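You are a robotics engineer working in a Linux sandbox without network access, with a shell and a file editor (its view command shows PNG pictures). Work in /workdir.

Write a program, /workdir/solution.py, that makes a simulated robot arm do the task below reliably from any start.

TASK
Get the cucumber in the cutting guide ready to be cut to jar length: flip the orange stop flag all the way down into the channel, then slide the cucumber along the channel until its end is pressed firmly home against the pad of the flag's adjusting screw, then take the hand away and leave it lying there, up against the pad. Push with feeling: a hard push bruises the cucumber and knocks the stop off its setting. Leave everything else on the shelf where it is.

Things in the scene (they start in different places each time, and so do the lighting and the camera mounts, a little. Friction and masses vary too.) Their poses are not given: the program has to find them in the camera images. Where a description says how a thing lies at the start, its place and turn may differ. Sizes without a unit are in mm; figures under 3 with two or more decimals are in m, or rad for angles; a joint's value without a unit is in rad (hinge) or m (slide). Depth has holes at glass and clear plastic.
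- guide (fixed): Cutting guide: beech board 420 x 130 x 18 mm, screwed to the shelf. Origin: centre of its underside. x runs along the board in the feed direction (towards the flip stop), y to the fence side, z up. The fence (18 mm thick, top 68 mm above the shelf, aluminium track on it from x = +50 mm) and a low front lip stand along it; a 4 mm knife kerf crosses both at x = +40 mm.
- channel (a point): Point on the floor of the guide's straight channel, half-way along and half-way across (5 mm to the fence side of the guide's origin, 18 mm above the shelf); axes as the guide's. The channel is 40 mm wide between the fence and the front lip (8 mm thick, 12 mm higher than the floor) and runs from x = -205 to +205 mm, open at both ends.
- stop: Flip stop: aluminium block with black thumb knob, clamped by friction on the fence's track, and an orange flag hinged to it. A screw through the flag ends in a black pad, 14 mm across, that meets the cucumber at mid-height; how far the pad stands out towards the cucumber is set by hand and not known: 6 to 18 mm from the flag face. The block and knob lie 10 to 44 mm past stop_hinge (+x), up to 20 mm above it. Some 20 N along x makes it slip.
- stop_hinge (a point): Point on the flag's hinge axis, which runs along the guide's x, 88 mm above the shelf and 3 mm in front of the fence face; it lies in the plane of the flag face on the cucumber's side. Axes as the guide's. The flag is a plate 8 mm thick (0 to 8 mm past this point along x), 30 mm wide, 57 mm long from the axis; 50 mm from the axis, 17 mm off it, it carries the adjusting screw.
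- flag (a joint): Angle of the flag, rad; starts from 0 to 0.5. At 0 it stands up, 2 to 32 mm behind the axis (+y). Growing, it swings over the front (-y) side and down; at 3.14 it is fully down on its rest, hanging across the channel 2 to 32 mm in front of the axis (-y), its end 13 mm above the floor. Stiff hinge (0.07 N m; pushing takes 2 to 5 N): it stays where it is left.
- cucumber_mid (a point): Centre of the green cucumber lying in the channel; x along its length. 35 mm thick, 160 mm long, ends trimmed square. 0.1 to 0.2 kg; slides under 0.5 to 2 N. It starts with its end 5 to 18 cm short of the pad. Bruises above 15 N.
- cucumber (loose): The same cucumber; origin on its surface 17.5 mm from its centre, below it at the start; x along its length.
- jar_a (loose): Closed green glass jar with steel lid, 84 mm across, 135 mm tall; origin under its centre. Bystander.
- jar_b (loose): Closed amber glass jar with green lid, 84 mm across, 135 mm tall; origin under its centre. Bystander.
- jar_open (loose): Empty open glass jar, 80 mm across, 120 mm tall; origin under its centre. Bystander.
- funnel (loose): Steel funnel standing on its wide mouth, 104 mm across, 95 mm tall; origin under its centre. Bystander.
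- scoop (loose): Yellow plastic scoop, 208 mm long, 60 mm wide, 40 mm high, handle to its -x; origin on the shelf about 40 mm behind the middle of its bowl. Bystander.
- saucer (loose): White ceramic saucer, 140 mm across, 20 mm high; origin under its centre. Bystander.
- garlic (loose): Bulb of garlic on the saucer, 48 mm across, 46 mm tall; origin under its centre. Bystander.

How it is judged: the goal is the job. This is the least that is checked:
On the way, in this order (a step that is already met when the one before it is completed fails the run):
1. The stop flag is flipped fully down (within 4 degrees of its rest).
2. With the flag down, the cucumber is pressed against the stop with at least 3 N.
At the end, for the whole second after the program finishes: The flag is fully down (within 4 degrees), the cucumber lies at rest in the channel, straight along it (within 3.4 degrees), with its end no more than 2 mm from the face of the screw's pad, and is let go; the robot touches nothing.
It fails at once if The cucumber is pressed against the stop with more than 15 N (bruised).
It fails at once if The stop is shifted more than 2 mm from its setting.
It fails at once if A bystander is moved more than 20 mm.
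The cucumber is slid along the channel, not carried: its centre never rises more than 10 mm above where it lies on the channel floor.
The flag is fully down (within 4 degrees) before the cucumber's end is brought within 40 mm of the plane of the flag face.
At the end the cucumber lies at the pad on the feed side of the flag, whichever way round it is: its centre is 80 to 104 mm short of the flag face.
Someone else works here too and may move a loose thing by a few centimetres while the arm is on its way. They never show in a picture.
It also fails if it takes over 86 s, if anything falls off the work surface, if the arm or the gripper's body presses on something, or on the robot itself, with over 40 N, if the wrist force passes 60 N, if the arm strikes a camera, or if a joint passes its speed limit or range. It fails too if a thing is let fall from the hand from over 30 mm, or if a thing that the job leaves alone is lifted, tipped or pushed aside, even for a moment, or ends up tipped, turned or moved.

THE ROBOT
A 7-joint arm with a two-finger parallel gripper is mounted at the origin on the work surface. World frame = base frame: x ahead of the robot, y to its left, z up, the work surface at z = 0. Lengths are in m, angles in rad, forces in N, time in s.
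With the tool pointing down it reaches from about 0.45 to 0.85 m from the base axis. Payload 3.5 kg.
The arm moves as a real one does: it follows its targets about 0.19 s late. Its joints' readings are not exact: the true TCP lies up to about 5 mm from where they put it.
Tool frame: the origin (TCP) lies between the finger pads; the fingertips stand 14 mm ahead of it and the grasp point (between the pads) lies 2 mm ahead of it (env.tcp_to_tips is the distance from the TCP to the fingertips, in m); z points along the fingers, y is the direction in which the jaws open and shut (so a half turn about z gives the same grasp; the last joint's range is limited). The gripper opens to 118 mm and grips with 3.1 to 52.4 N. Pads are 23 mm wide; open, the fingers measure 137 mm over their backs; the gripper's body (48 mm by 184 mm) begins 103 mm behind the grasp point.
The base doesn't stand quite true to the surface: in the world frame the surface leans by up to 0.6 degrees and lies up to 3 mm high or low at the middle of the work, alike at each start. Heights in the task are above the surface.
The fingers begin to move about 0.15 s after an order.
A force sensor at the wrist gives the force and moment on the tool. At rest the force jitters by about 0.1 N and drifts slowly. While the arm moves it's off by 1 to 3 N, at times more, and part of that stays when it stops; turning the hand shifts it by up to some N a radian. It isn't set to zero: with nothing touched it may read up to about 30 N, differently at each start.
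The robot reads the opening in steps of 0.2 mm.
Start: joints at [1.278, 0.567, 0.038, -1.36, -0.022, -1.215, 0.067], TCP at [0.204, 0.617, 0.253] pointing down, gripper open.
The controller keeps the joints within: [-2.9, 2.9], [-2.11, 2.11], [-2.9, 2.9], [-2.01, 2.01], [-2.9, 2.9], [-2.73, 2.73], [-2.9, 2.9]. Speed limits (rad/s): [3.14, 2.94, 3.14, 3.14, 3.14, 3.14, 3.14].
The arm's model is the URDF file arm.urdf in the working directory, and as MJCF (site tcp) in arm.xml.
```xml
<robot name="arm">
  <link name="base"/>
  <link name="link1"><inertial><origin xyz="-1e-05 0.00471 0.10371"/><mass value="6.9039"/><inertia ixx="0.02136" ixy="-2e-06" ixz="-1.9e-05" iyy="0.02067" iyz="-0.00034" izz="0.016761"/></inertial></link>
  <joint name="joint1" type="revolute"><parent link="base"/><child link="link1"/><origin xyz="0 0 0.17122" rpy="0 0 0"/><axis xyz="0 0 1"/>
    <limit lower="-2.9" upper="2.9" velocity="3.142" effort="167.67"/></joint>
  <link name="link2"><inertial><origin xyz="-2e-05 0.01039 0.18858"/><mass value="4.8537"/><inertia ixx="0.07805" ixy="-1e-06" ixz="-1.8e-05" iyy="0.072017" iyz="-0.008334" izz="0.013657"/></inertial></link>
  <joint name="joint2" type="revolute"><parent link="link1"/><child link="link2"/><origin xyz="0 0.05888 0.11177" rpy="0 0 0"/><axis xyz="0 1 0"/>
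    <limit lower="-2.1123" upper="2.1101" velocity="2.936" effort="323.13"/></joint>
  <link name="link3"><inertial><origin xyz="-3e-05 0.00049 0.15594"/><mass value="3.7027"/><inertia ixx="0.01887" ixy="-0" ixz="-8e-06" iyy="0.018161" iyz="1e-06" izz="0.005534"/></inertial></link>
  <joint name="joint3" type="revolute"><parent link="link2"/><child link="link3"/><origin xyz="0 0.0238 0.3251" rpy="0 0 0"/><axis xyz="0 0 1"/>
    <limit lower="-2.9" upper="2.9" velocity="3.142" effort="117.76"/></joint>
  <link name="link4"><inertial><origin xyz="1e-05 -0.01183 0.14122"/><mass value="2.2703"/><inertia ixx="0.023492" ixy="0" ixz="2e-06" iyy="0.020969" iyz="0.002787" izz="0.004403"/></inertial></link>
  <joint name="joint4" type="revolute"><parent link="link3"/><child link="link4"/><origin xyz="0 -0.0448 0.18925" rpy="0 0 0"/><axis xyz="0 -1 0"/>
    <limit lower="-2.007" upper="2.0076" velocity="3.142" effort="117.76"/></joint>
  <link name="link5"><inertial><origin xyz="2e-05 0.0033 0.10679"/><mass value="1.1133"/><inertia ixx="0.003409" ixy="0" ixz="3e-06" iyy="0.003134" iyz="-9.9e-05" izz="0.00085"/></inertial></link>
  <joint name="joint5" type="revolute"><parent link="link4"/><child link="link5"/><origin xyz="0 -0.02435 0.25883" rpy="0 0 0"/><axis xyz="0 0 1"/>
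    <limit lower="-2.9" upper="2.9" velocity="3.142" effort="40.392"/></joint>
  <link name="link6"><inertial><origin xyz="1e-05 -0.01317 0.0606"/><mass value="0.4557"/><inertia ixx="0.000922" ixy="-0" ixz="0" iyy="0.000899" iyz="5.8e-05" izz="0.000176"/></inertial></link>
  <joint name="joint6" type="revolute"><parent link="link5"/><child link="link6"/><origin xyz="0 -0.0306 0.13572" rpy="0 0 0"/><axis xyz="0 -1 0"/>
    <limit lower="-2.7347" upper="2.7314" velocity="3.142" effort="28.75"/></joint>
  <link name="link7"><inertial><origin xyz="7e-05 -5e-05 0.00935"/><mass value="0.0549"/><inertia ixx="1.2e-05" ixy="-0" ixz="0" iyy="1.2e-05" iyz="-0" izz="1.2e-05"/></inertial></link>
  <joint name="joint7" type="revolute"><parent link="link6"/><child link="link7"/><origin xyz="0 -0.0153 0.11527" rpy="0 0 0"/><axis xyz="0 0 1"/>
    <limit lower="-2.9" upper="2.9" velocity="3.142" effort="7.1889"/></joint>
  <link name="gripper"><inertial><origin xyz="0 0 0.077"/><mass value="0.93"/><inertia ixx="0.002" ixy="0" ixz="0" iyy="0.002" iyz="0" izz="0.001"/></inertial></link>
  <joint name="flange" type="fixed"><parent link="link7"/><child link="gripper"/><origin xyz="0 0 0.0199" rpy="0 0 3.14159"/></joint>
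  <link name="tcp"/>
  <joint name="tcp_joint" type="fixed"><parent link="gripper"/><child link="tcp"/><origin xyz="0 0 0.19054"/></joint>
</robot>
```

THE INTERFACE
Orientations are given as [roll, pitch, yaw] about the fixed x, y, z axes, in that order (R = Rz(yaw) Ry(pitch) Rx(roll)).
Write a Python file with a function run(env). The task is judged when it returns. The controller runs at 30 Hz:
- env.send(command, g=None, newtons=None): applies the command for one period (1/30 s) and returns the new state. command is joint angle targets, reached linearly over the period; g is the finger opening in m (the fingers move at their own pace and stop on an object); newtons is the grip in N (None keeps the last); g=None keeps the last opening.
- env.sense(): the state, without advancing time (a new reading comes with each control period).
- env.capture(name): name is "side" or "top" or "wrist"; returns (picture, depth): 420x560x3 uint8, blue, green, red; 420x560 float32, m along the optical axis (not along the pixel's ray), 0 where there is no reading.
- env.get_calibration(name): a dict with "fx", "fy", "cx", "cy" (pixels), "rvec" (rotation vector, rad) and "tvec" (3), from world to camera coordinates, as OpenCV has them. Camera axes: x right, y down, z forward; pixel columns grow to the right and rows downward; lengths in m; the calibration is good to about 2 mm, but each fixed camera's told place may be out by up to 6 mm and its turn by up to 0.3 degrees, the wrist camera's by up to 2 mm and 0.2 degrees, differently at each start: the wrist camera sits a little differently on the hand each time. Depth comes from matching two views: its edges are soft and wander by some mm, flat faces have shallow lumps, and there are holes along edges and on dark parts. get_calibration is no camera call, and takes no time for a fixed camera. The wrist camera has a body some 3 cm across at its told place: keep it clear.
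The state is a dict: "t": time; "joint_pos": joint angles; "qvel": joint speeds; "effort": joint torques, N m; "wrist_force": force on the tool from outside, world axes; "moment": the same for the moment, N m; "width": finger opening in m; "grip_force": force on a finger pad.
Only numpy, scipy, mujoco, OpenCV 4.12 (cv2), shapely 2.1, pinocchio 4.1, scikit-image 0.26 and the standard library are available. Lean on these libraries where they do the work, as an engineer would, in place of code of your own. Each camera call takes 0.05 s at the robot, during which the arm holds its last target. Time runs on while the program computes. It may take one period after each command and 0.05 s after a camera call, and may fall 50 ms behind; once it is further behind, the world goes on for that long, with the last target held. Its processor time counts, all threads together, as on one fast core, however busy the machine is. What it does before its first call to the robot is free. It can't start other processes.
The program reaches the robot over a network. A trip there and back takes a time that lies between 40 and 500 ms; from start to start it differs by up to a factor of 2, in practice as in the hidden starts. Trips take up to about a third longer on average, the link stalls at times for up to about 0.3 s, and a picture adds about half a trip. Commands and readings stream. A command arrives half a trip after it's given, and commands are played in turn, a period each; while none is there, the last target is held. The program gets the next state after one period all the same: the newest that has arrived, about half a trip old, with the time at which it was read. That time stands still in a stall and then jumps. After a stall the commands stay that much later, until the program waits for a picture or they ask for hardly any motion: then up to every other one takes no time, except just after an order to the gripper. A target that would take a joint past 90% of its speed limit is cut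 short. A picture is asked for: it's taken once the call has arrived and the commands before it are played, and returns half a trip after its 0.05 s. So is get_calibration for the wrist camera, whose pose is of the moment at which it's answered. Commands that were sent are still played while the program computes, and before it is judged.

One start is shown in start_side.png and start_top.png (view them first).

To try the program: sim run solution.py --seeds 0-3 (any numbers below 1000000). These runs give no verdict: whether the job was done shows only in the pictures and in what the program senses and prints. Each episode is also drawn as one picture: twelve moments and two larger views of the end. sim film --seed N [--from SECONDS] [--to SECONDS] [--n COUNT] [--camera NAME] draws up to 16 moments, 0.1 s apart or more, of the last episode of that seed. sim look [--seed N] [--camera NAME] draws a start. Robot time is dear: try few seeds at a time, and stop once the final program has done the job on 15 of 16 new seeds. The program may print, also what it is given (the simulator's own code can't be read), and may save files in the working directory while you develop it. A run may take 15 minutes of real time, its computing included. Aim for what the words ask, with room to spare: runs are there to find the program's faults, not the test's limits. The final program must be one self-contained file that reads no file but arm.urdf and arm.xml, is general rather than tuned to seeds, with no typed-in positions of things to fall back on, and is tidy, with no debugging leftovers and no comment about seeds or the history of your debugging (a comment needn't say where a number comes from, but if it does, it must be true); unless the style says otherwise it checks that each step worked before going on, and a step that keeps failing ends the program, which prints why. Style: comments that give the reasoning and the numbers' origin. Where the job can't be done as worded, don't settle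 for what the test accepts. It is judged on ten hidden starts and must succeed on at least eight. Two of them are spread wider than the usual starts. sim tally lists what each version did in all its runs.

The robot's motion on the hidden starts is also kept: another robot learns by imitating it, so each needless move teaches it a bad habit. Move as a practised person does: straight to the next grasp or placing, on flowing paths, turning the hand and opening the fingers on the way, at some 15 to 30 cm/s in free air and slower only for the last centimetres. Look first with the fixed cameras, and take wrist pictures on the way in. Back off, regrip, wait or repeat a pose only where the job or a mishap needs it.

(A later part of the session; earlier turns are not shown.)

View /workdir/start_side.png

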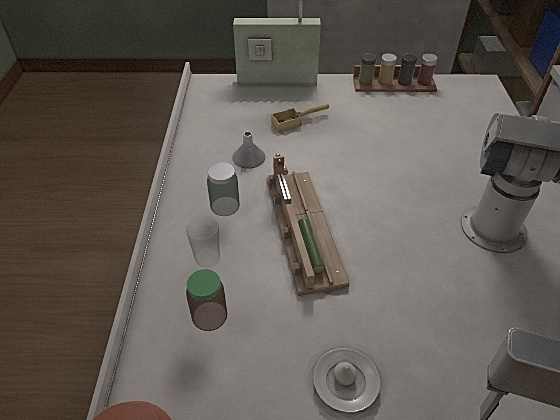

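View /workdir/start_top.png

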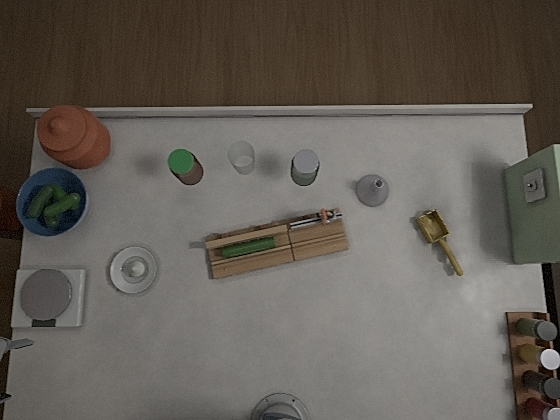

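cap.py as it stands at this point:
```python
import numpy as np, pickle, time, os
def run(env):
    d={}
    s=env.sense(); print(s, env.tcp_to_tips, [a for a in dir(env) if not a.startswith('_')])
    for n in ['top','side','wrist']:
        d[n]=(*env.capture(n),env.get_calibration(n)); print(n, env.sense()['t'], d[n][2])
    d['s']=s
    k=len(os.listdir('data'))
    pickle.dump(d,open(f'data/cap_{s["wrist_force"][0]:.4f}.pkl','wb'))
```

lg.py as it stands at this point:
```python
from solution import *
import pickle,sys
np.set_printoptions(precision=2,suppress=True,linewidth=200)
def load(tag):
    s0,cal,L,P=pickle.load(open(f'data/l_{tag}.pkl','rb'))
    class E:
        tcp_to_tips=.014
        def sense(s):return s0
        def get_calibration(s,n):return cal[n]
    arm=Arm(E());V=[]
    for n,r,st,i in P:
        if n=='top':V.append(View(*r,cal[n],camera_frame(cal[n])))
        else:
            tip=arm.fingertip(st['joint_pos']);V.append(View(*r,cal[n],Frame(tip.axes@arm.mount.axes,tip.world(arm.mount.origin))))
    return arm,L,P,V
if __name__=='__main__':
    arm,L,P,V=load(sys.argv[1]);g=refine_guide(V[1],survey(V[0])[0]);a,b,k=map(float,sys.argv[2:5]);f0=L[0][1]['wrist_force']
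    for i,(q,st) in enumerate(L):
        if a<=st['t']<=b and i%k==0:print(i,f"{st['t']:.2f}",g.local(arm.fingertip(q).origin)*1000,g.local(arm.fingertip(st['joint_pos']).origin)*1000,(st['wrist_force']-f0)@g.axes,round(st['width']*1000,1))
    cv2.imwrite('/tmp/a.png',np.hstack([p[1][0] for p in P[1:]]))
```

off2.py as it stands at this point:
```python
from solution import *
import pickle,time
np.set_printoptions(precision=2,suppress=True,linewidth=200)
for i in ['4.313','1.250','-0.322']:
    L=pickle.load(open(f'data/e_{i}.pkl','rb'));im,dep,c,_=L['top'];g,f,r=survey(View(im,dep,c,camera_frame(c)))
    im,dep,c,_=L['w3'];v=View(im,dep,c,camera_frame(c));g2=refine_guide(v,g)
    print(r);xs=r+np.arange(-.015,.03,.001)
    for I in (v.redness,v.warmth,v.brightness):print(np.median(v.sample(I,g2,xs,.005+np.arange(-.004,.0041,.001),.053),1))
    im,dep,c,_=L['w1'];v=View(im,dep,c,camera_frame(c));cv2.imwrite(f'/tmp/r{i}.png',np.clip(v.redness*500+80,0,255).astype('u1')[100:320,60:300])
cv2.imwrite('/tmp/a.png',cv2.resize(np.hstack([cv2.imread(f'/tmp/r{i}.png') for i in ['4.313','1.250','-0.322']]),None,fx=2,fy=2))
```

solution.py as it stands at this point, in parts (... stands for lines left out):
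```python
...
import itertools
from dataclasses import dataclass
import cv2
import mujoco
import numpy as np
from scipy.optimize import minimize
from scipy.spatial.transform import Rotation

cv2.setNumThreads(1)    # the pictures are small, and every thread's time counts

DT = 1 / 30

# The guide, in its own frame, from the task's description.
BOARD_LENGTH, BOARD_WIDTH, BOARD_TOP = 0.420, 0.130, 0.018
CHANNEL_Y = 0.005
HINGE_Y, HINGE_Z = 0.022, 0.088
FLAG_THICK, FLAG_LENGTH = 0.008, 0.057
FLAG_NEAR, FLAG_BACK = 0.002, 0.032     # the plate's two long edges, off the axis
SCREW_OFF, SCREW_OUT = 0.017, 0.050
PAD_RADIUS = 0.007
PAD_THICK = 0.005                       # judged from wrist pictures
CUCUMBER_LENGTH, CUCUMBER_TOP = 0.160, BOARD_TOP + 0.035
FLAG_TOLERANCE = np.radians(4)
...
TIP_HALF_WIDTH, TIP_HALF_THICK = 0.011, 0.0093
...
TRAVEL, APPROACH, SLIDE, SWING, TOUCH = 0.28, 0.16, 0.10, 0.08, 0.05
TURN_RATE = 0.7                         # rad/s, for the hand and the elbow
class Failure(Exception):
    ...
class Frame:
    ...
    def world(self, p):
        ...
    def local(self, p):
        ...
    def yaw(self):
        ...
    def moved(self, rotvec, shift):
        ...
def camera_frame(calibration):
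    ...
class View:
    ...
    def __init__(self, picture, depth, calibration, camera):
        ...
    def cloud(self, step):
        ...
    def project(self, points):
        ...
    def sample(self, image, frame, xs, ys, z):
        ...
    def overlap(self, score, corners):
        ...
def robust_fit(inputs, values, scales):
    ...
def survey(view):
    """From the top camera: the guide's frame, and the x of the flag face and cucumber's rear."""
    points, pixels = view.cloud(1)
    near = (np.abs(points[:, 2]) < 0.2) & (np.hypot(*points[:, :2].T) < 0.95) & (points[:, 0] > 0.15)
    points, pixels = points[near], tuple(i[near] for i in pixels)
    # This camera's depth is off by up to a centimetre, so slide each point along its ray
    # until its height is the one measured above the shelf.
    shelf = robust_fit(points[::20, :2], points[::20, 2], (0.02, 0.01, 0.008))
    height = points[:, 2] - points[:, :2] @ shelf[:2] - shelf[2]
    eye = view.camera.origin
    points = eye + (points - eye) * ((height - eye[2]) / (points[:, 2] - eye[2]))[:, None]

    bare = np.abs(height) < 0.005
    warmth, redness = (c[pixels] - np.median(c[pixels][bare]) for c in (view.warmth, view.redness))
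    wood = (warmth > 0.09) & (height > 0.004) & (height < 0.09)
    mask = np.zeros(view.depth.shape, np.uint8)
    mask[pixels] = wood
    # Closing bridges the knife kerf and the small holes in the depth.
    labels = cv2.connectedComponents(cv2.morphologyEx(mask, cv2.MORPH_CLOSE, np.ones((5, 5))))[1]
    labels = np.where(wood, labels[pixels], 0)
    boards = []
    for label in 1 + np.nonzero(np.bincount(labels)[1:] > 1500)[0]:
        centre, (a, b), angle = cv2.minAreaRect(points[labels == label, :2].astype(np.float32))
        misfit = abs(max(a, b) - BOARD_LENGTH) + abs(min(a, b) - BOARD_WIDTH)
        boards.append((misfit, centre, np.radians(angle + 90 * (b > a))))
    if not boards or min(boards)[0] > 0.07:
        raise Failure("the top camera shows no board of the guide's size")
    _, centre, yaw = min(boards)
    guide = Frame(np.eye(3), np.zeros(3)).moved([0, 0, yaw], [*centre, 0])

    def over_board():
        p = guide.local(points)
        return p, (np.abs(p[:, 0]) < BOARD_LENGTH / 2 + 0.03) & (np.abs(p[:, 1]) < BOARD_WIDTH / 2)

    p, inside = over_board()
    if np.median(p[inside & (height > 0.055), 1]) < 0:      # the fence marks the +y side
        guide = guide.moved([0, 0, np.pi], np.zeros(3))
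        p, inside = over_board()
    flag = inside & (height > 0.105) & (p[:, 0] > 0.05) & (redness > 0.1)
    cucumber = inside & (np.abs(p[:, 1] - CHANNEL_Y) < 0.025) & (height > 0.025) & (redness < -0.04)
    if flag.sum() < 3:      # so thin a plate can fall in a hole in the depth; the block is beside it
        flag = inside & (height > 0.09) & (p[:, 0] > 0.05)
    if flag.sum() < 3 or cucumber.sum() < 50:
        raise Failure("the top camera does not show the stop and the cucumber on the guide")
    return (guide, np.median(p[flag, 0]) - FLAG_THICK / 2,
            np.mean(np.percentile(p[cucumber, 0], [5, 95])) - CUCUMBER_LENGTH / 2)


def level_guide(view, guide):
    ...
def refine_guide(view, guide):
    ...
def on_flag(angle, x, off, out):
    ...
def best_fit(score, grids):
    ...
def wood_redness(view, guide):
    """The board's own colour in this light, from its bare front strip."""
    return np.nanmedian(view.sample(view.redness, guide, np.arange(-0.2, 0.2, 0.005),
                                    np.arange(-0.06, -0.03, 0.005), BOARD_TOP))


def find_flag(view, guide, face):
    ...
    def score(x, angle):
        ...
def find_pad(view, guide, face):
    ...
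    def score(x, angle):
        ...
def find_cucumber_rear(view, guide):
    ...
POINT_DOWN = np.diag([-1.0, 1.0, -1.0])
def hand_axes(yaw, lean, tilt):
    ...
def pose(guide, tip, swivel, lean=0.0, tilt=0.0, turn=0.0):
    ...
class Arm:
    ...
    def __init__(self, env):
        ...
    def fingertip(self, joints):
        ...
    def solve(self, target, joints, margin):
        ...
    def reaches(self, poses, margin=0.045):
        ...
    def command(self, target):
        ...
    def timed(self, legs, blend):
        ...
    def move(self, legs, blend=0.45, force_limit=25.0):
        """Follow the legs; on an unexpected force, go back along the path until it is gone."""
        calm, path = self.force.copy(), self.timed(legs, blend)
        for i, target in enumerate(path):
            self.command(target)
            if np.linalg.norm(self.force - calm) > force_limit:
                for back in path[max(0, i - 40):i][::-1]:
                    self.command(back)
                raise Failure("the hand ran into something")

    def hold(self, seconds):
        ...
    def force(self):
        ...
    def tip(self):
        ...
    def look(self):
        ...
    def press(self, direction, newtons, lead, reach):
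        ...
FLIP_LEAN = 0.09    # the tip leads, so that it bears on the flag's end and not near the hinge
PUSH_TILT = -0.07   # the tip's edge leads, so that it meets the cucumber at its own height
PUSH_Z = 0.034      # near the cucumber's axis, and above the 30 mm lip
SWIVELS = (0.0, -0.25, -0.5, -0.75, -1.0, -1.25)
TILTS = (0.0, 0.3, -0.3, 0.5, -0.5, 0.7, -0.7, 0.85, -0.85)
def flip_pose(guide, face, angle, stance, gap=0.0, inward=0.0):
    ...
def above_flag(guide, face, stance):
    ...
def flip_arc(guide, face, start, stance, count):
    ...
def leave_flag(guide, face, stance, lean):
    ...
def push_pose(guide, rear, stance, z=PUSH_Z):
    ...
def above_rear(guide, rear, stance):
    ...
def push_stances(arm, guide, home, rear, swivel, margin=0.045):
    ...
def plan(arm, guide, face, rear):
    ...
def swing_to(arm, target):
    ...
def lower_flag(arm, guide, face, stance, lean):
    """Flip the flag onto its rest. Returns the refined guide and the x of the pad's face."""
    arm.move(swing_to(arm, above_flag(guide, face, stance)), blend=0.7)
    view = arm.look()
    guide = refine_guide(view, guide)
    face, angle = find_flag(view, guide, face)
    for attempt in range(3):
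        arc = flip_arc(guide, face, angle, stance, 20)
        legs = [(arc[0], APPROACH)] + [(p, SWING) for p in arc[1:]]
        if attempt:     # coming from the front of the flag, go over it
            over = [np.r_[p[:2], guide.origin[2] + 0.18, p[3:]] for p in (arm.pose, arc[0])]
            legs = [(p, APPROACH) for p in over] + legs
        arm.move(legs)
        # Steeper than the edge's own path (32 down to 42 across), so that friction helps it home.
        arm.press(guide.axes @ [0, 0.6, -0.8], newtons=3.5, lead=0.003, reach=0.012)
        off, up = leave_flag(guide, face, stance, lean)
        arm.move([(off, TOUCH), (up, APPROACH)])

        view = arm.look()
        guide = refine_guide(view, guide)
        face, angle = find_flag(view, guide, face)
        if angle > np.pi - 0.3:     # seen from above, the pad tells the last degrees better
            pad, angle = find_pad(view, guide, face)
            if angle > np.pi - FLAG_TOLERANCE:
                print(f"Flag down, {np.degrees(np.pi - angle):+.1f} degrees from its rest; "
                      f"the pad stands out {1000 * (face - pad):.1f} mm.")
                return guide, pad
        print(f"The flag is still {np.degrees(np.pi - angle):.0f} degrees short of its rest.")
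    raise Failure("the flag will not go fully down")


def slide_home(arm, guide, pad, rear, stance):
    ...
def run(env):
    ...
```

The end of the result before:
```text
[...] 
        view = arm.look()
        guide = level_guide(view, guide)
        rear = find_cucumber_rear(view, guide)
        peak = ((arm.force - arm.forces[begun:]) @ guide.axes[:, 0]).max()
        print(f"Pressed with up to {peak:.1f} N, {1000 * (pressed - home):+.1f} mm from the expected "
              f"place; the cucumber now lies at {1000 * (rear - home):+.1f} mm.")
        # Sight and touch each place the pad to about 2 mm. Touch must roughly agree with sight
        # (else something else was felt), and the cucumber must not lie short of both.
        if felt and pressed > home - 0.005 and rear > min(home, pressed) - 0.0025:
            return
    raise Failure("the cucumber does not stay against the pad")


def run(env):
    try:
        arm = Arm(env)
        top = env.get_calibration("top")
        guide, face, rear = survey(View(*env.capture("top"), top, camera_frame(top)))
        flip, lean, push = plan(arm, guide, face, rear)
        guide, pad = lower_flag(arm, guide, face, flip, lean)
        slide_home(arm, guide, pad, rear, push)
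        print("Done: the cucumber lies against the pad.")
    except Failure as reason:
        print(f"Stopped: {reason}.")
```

```bash
cd /workdir; python - <<'E'
s=open('solution.py').read()
s=s.replace('''    wood = (warmth > 0.09) & (height > 0.004) & (height < 0.09)
''','''    # The yellow scoop, which can lie close by, is warm too but hardly red.
    wood = (warmth > 0.09) & (redness > 0.25 * warmth) & (height > 0.004) & (height < 0.09)
''')
s=s.replace('''    """The board's own colour in this light, from its bare front strip."""
    return np.nanmedian(view.sample(view.redness, guide, np.arange(-0.2, 0.2, 0.005),
                                    np.arange(-0.06, -0.03, 0.005), BOARD_TOP))''','''    """The wood's colour in this light, from the front strip and the fence's bare top."""
    strip = view.sample(view.redness, guide, np.arange(-0.2, 0.2, 0.005),
                        np.arange(-0.06, -0.03, 0.005), BOARD_TOP)
    fence = view.sample(view.redness, guide, np.arange(-0.2, 0.03, 0.005),
                        np.array([0.031, 0.037]), FENCE_TOP)
    return np.nanmedian(np.r_[strip.ravel(), fence.ravel()])''')
s=s.replace("CHANNEL_Y = 0.005\n","CHANNEL_Y, FENCE_TOP = 0.005, 0.068\n")
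s=s.replace("on an unexpected force, go back along the path until it is gone.","on an unexpected force, go some way back along the path and give up.")
s=s.replace("        arm.press(guide.axes @ [0, 0.6, -0.8]","        felt = arm.press(guide.axes @ [0, 0.6, -0.8]")
s=s.replace('''            if angle > np.pi - FLAG_TOLERANCE:
''','''            # The picture is good to some 2 degrees: unless the rest was felt too, allow for that.
            if np.pi - angle < FLAG_TOLERANCE * (1 if felt else 0.5):
''')
open('solution.py','w').write(s)
E
cat > cap.py <<'E'
import pickle
def run(env):
    s=env.sense();pickle.dump({'top':(*env.capture('top'),env.get_calibration('top'))},open(f'data/t_{s["wrist_force"][0]:.3f}.pkl','wb'))
E
sim run cap.py --seeds 9,16,21,22,25,31,34 >/dev/null; cat > off4.py <<'E'
from lg import *
import glob,solution
V=[]
for f in sorted(glob.glob('data/[ct]*.pkl')):
    im,dep,c=pickle.load(open(f,'rb'))['top'];V.append((im,View(im,dep,c,camera_frame(c))))
for f in sorted(glob.glob('data/l_*.pkl')):
    a,L,P,W=load(f[7:-4]);V.append((P[0][1][0],W[0]))
    g0,fa,r=survey(W[0]);g=refine_guide(W[1],g0);f1,a1=find_flag(W[1],g,fa);print(f,g0.local(g.origin)*1000,round(g.yaw-g0.yaw,3),round((f1-fa)*1000),round(find_cucumber_rear(W[3],level_guide(W[3],g))-r,3) if len(W)==5 else '')
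T=[]
for im,v in V:
    g,f,r=survey(v);im=im.copy()
    q=v.project(g.world([[-.21,-.065,.018],[.21,-.065,.018],[.21,.065,.018],[-.21,.065,.018]])).round().astype('i4');cv2.polylines(im,[q],True,(255,255,0))
    for p in ([f,.03,.12],[r,.005,.04]):cv2.circle(im,tuple(v.project(g.world(p)).round().astype(int)),3,(0,0,255),1)
    u,w=q.mean(0).astype(int);T.append(cv2.resize(im[w-60:w+50,u-110:u+130],None,fx=1.5,fy=1.5))
T+=[T[0]*0]*(-len(T)%5);cv2.imwrite('/tmp/a.png',np.vstack([np.hstack(T[i:i+5]) for i in range(0,len(T),5)]))
E
python off4.py
```

View /tmp/a.png

```text
data/l_-0.322.pkl [ 0.   -8.98 -1.  ] 0.003 -3 
data/l_-1.646.pkl [-0.    0.98 -0.21] -0.003 1 0.004
data/l_-2.066.pkl [ 0.   -6.96  0.95] 0.004 -1 0.003
data/l_-3.918.pkl [-0.    1.26  0.18] 0.012 3 0.002
data/l_-4.361.pkl [ 0.   -1.49  1.96] -0.0 -7 -0.003
data/l_-4.969.pkl [ 0.   -3.03 -2.83] 0.003 -1 -0.001
data/l_-6.496.pkl [-0.    2.99 -1.87] -0.004 -1 -0.002
data/l_-7.821.pkl [-0.    0.54 -0.9 ] -0.009 1 0.002
data/l_-9.750.pkl [ 0.   -0.05 -1.68] 0.007 -3 -0.003
data/l_1.250.pkl [ 0.   -2.04  1.03] 0.007 7 0.009
data/l_1.920.pkl [ 0.   -3.36 -2.48] 0.004 -2 -0.003
data/l_10.901.pkl [-0.    4.88  3.22] -0.001 1 0.002
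data/l_2.324.pkl [ 0.   -4.05 -2.66] -0.0 -2 -0.005
data/l_3.922.pkl [ 0.   -3.33  0.94] -0.008 -7 
data/l_4.313.pkl [ 0.   -7.58  1.31] 0.006 -1
```

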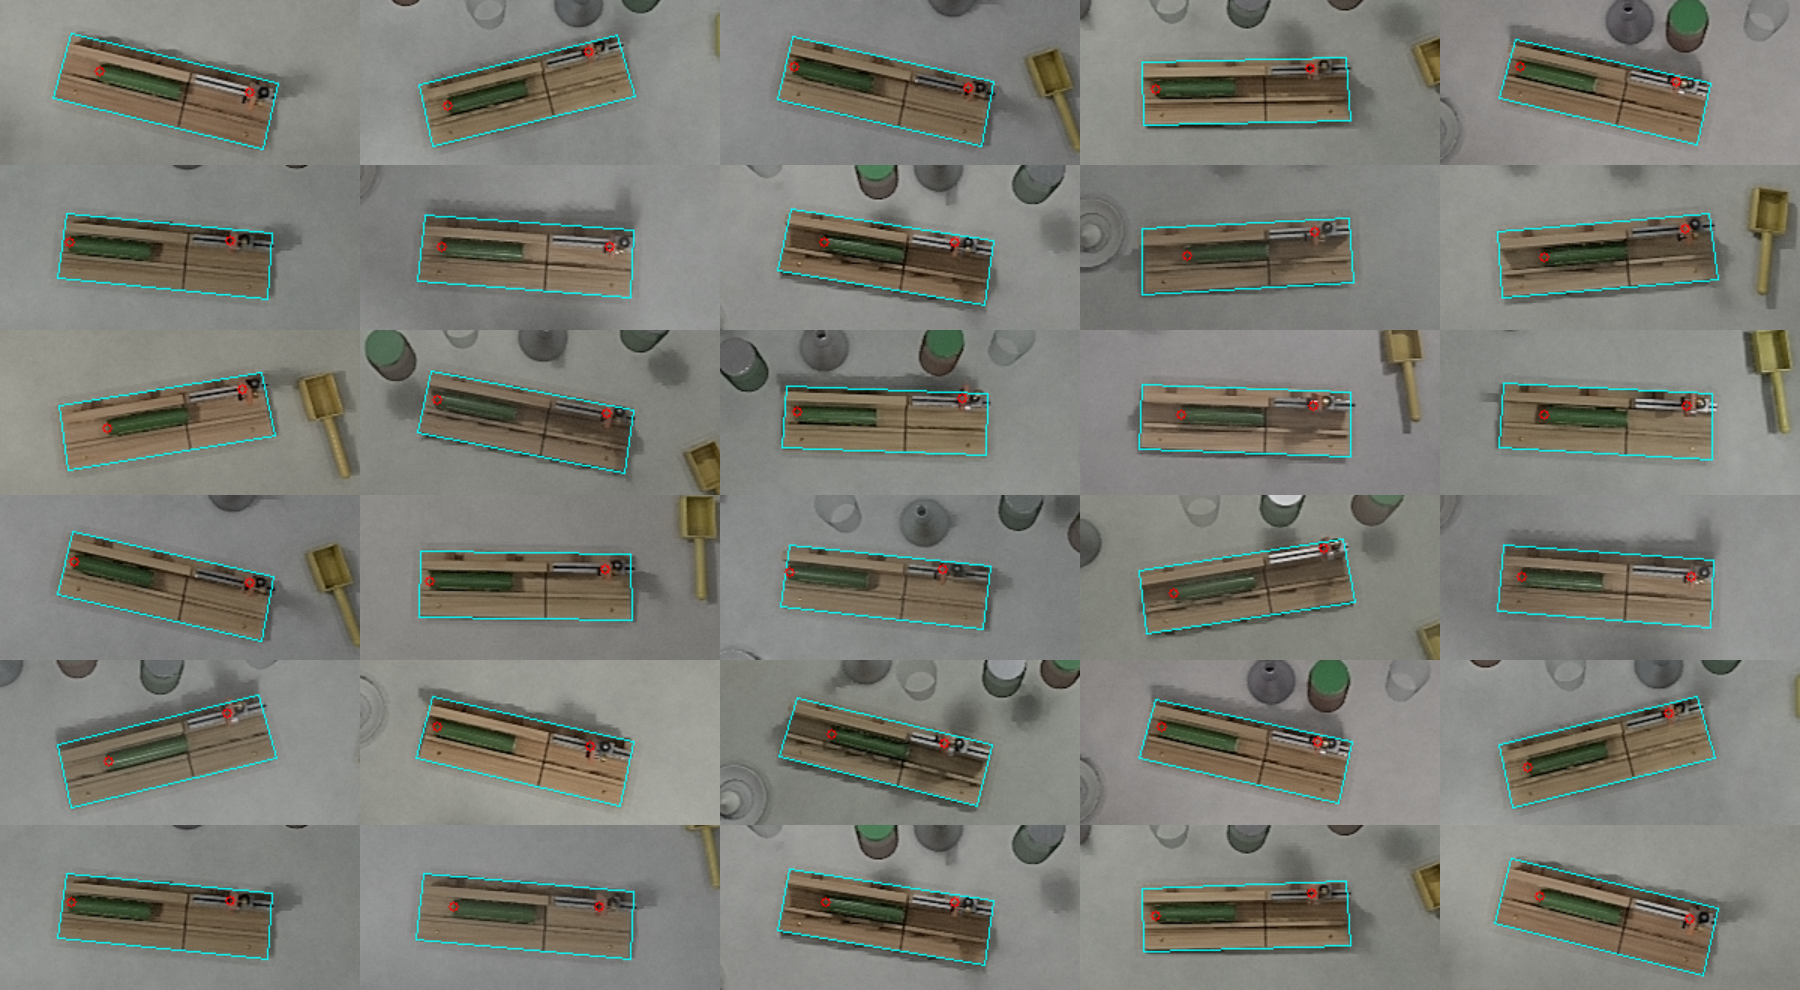

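```bash
cd /workdir; cat > off5.py <<'E'
from lg import *
import glob,solution
V=[]
for f in sorted(glob.glob('data/[ct]*.pkl')):
    im,dep,c=pickle.load(open(f,'rb'))['top'];V.append(View(im,dep,c,camera_frame(c)))
for f in sorted(glob.glob('data/l_*.pkl')):V.append(load(f[7:-4])[3][0])
ref=[survey(v) for v in V];src=open('solution.py').read()
for a,b in [('warmth > 0.09','warmth > %g'%x) for x in (.04,.06,.11,.13)]+[('0.25 * warmth','%g * warmth'%x) for x in (.15,.32)]+[('redness < -0.04','redness < %g'%x) for x in (-.02,-.06)]:
    N={'__name__':'solution'};exec(src.replace(a,b),N);bad=0;e=[]
    for v,(g,f,r) in zip(V,ref):
        try:G,F,R=N['survey'](v);e.append([np.abs(G.origin-g.origin).max()*1000,abs(G.yaw-g.yaw)*57,np.linalg.norm(G.world([R,0,0])-g.world([r,0,0]))*1000])
        except N['Failure']:bad+=1
    print(b,bad,np.max(e,0))
E
python off5.py
```

```text
warmth > 0.04 0 [4.08 1.37 4.36]
warmth > 0.06 0 [1.68 0.63 2.24]
warmth > 0.11 0 [1.79 0.37 2.1 ]
warmth > 0.13 0 [ 2.51  3.66 10.9 ]
0.15 * warmth 0 [0. 0. 0.]
0.32 * warmth 0 [0. 0. 0.]
redness < -0.02 0 [0.   0.   1.25]
redness < -0.06 0 [0.   0.   2.51]
```

```bash
cd /workdir; sed -i 's/warmth > 0.09/warmth > 0.08/' solution.py; sim run solution.py --seeds 1000-1007 | grep -v drawn
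```

```text
seed 1000: ran (20.9 s, 0.07 s of it while the program computed)
  peaks (forces smoothed over 0.04 s; joint_speed as a share of its limit): {'wrist_N': 14.71, 'joint_speed': 0.23}
  printed:
    Flag down, -0.2 degrees from its rest; the pad stands out 9.3 mm.
    Pressed with up to 7.7 N, +2.4 mm from the expected place; the cucumber now lies at +1.9 mm.
    Done: the cucumber lies against the pad.
seed 1001: ran (20.47 s, 0.12 s of it while the program computed)
  peaks (forces smoothed over 0.04 s; joint_speed as a share of its limit): {'wrist_N': 13.64, 'joint_speed': 0.3}
  printed:
    Flag down, +0.7 degrees from its rest; the pad stands out 14.0 mm.
    Pressed with up to 10.1 N, +0.7 mm from the expected place; the cucumber now lies at +1.4 mm.
    Done: the cucumber lies against the pad.
seed 1002: ran (21.12 s, 0.13 s of it while the program computed)
  peaks (forces smoothed over 0.04 s; joint_speed as a share of its limit): {'wrist_N': 15.28, 'joint_speed': 0.3}
  printed:
    Flag down, -0.0 degrees from its rest; the pad stands out 8.4 mm.
    Pressed with up to 8.6 N, +0.3 mm from the expected place; the cucumber now lies at +0.1 mm.
    Done: the cucumber lies against the pad.
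seed 1003: ran (20.22 s, 0.08 s of it while the program computed)
  peaks (forces smoothed over 0.04 s; joint_speed as a share of its limit): {'wrist_N': 17.16, 'joint_speed': 0.23}
  printed:
    Flag down, -0.1 degrees from its rest; the pad stands out 7.4 mm.
    Pressed with up to 8.7 N, -2.4 mm from the expected place; the cucumber now lies at -1.7 mm.
    Done: the cucumber lies against the pad.
seed 1004: ran (20.69 s, 0.07 s of it while the program computed)
  peaks (forces smoothed over 0.04 s; joint_speed as a share of its limit): {'wrist_N': 15.78, 'joint_speed': 0.26}
  printed:
    Flag down, +0.8 degrees from its rest; the pad stands out 8.1 mm.
    Pressed with up to 8.4 N, +1.1 mm from the expected place; the cucumber now lies at +0.8 mm.
    Done: the cucumber lies against the pad.
seed 1005: ran (20.68 s, 0.06 s of it while the program computed)
  peaks (forces smoothed over 0.04 s; joint_speed as a share of its limit): {'wrist_N': 11.94, 'joint_speed': 0.52}
  printed:
    Flag down, +0.5 degrees from its rest; the pad stands out 8.1 mm.
    Pressed with up to 8.8 N, +1.9 mm from the expected place; the cucumber now lies at -0.4 mm.
    Done: the cucumber lies against the pad.
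seed 1006: ran (21.57 s, 0.17 s of it while the program computed)
  peaks (forces smoothed over 0.04 s; joint_speed as a share of its limit): {'wrist_N': 12.31, 'joint_speed': 0.42}
  printed:
    Flag down, +2.0 degrees from its rest; the pad stands out 10.5 mm.
    Pressed with up to 8.2 N, +1.0 mm from the expected place; the cucumber now lies at -0.9 mm.
    Done: the cucumber lies against the pad.
seed 1007: ran (21.22 s, 0.18 s of it while the program computed)
  peaks (forces smoothed over 0.04 s; joint_speed as a share of its limit): {'wrist_N': 17.33, 'joint_speed': 0.31}
  printed:
    Flag down, +0.6 degrees from its rest; the pad stands out 11.2 mm.
    Pressed with up to 7.4 N, +2.9 mm from the expected place; the cucumber now lies at +1.5 mm.
    Done: the cucumber lies against the pad.
8 run
```

```bash
cd /workdir; sim run solution.py --seeds 1008-1015 | tee /tmp/o | grep -v drawn; grep drawn /tmp/o | head -8; sim tally solution.py
```

```text
seed 1008: ran (21.18 s, 0.13 s of it while the program computed)
  peaks (forces smoothed over 0.04 s; joint_speed as a share of its limit): {'wrist_N': 17.75, 'joint_speed': 0.23}
  printed:
    Flag down, +0.2 degrees from its rest; the pad stands out 11.1 mm.
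    Pressed with up to 9.6 N, +1.8 mm from the expected place; the cucumber now lies at -0.4 mm.
    Done: the cucumber lies against the pad.
seed 1009: ran (21.22 s, 0.12 s of it while the program computed)
  peaks (forces smoothed over 0.04 s; joint_speed as a share of its limit): {'wrist_N': 19.0, 'joint_speed': 0.23}
  printed:
    Flag down, +0.5 degrees from its rest; the pad stands out 12.8 mm.
    Pressed with up to 7.5 N, +0.0 mm from the expected place; the cucumber now lies at +0.1 mm.
    Done: the cucumber lies against the pad.
seed 1010: ran (19.91 s, 0.14 s of it while the program computed)
  peaks (forces smoothed over 0.04 s; joint_speed as a share of its limit): {'wrist_N': 14.24, 'joint_speed': 0.31}
  printed:
    Flag down, +0.3 degrees from its rest; the pad stands out 10.6 mm.
    Pressed with up to 8.5 N, +0.7 mm from the expected place; the cucumber now lies at -0.1 mm.
    Done: the cucumber lies against the pad.
seed 1011: ran (19.73 s, 0.17 s of it while the program computed)
  peaks (forces smoothed over 0.04 s; joint_speed as a share of its limit): {'wrist_N': 11.78, 'joint_speed': 0.52}
  printed:
    Flag down, +1.9 degrees from its rest; the pad stands out 10.9 mm.
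    Pressed with up to 7.9 N, +0.6 mm from the expected place; the cucumber now lies at -0.6 mm.
    Done: the cucumber lies against the pad.
seed 1012: ran (20.28 s, 0.07 s of it while the program computed)
  peaks (forces smoothed over 0.04 s; joint_speed as a share of its limit): {'wrist_N': 16.66, 'joint_speed': 0.25}
  printed:
    Flag down, +0.3 degrees from its rest; the pad stands out 13.7 mm.
    Pressed with up to 8.7 N, +0.5 mm from the expected place; the cucumber now lies at -0.1 mm.
    Done: the cucumber lies against the pad.
seed 1013: ran (21.03 s, 0.1 s of it while the program computed)
  peaks (forces smoothed over 0.04 s; joint_speed as a share of its limit): {'wrist_N': 18.35, 'joint_speed': 0.25}
  printed:
    Flag down, -0.6 degrees from its rest; the pad stands out 12.2 mm.
    Pressed with up to 8.7 N, +0.6 mm from the expected place; the cucumber now lies at +0.3 mm.
    Done: the cucumber lies against the pad.
seed 1014: ran (19.25 s, 0.08 s of it while the program computed)
  peaks (forces smoothed over 0.04 s; joint_speed as a share of its limit): {'wrist_N': 16.75, 'joint_speed': 0.27}
  printed:
    Flag down, +0.4 degrees from its rest; the pad stands out 16.6 mm.
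    Pressed with up to 8.2 N, +1.0 mm from the expected place; the cucumber now lies at -0.2 mm.
    Done: the cucumber lies against the pad.
seed 1015: ran (21.19 s, 0.07 s of it while the program computed)
  peaks (forces smoothed over 0.04 s; joint_speed as a share of its limit): {'wrist_N': 13.81, 'joint_speed': 0.29}
  printed:
    Flag down, +1.1 degrees from its rest; the pad stands out 9.7 mm.
    Pressed with up to 7.1 N, +2.7 mm from the expected place; the cucumber now lies at +1.7 mm.
    Done: the cucumber lies against the pad.
8 run
seed 1008 drawn, picture: /workdir/pics/film_60_1008.png
seed 1009 drawn, picture: /workdir/pics/film_60_1009.png
seed 1010 drawn, picture: /workdir/pics/film_60_1010.png
seed 1011 drawn, picture: /workdir/pics/film_60_1011.png
seed 1012 drawn, picture: /workdir/pics/film_60_1012.png
seed 1013 drawn, picture: /workdir/pics/film_60_1013.png
seed 1014 drawn, picture: /workdir/pics/film_60_1014.png
seed 1015 drawn, picture: /workdir/pics/film_60_1015.png
version 1, cap.py: 8 runs, on seeds 0-7; peak wrist force 0 N, highest fall 0 mm, largest shift of a thing to be left alone 0 mm
version 2, ex1.py: 3 runs, on seeds 0-2; peak wrist force 1 N, highest fall 0 mm, largest shift of a thing to be left alone 0 mm
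version 3, dev.py: 1 runs, on seeds 1; peak wrist force 10 N, highest fall 0 mm, largest shift of a thing to be left alone 0 mm
version 4, dev.py: 3 runs, on seeds 0-2; peak wrist force 22 N, highest fall 0 mm, largest shift of a thing to be left alone 0 mm
version 5, dev.py: 4 runs, on seeds 0-3; peak wrist force 61 N, highest fall 0 mm, largest shift of a thing to be left alone 0 mm
version 6, dev.py: 4 runs, on seeds 0,2,4,6; peak wrist force 22 N, highest fall 0 mm, largest shift of a thing to be left alone 0 mm
version 7, dev.py: 8 runs, on seeds 4-5,7,11,17,24,35,41; peak wrist force 17 N, highest fall 0 mm, largest shift of a thing to be left alone 0 mm
version 8, dev.py: 4 runs, on seeds 7,13,24,28; peak wrist force 21 N, highest fall 0 mm, largest shift of a thing to be left alone 0 mm
version 9, dev.py: 2 runs, on seeds 0,3; peak wrist force 17 N, highest fall 0 mm, largest shift of a thing to be left alone 0 mm
version 10, cap.py: 7 runs, on seeds 9,16,21-22,25,31,34; peak wrist force 0 N, highest fall 0 mm, largest shift of a thing to be left alone 0 mm
version 11, solution.py as it stands: 16 runs, on seeds 1000-1015; peak wrist force 19 N, highest fall 0 mm, largest shift of a thing to be left alone 0 mm
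```

```bash
cd /workdir; python -c "
import cv2,glob,numpy as np
T=[]
for s in range(1000,1016):
    im=cv2.imread(glob.glob(f'pics/film_*_{s}.png')[0]);T.append(cv2.putText(cv2.resize(im[675+150:675+360,600+130:600+470],None,fx=1.4,fy=1.4),str(s),(5,20),0,.6,(0,0,255)))
cv2.imwrite('/tmp/a.png',np.vstack([np.hstack(T[i:i+4]) for i in range(0,16,4)]))"
mkdir -p /tmp/dev; mv an?.py off?.py bump.py cap.py dev.py ex1.py hook*.py lg.py ov.py raw.py reach.py sm.py data /tmp/dev/; rm -rf __pycache__; ls
```

View /tmp/a.png

```text
arm.urdf
arm.xml
pics
solution.py
start_side.png
start_top.png
```

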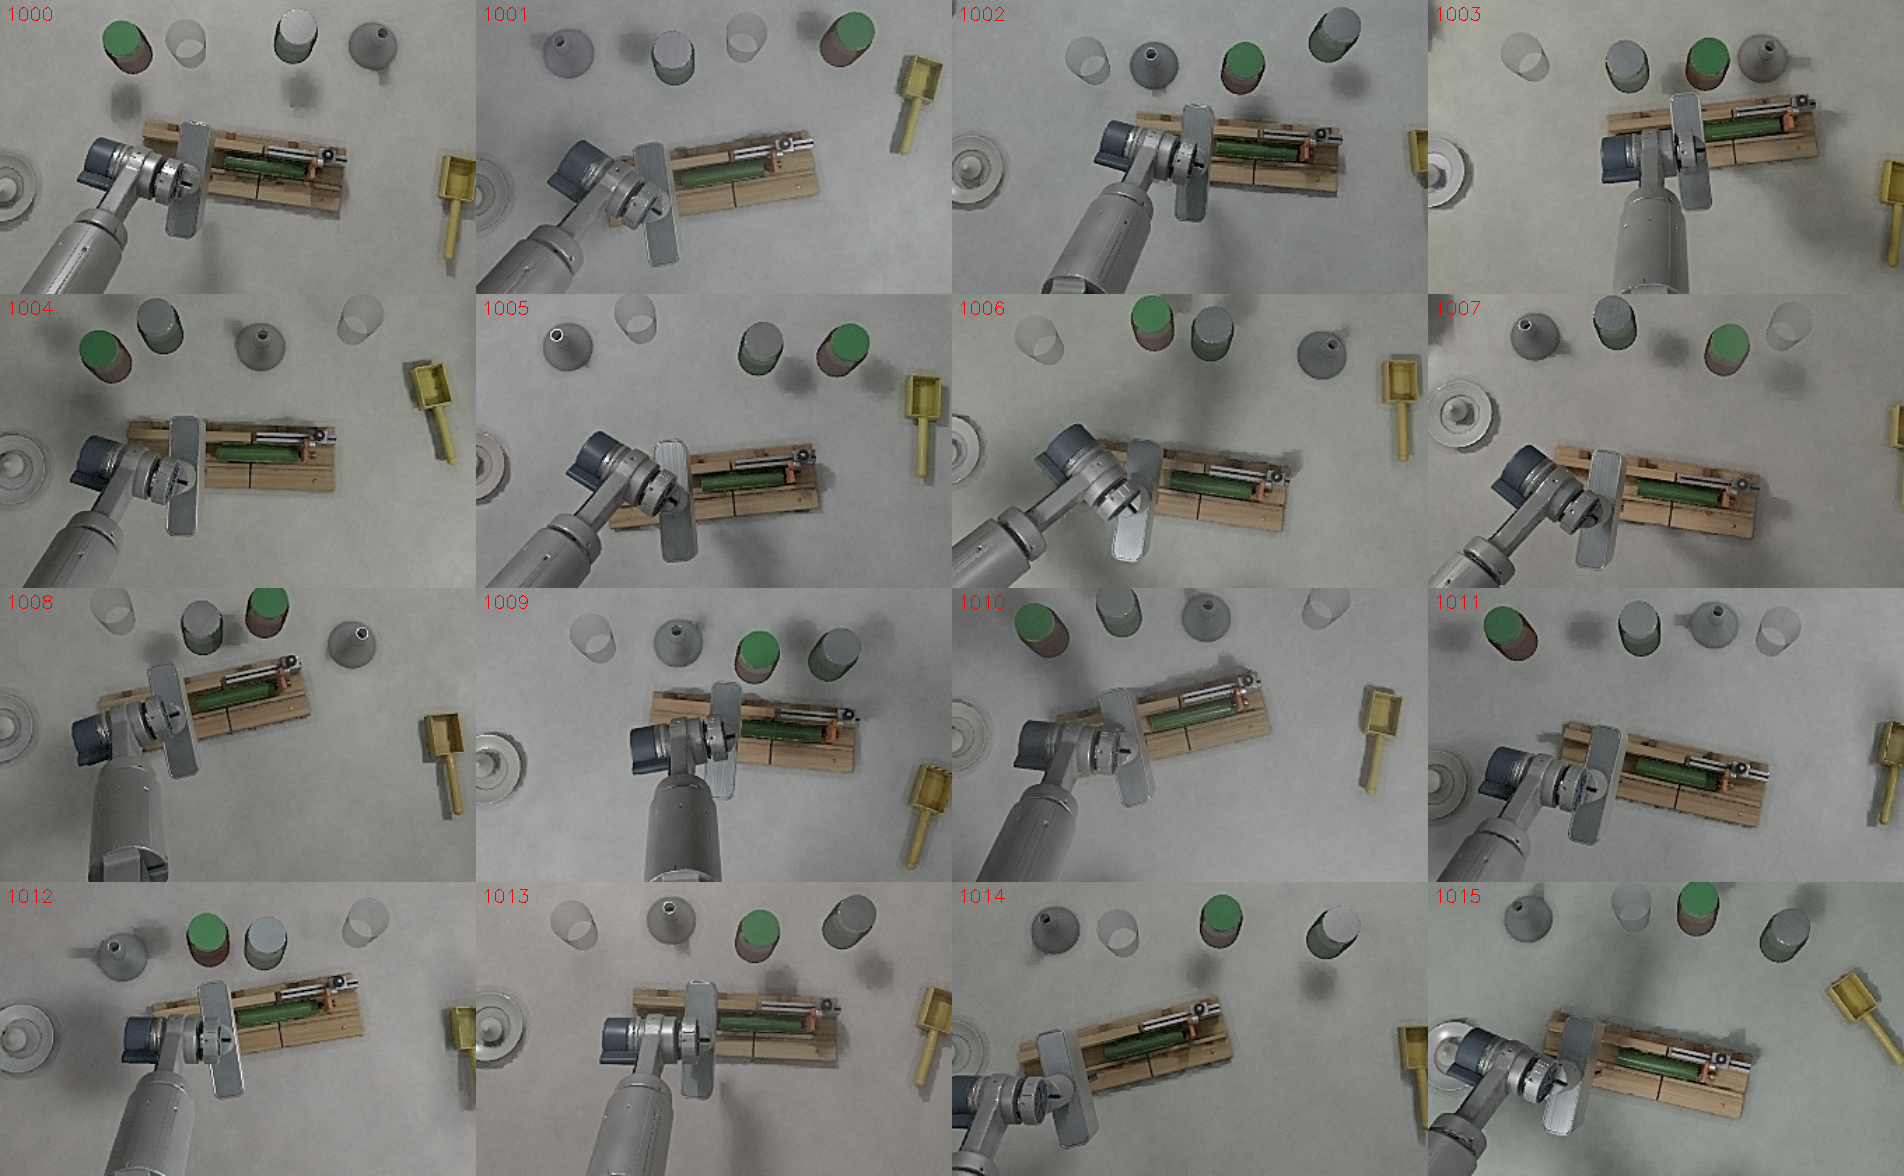

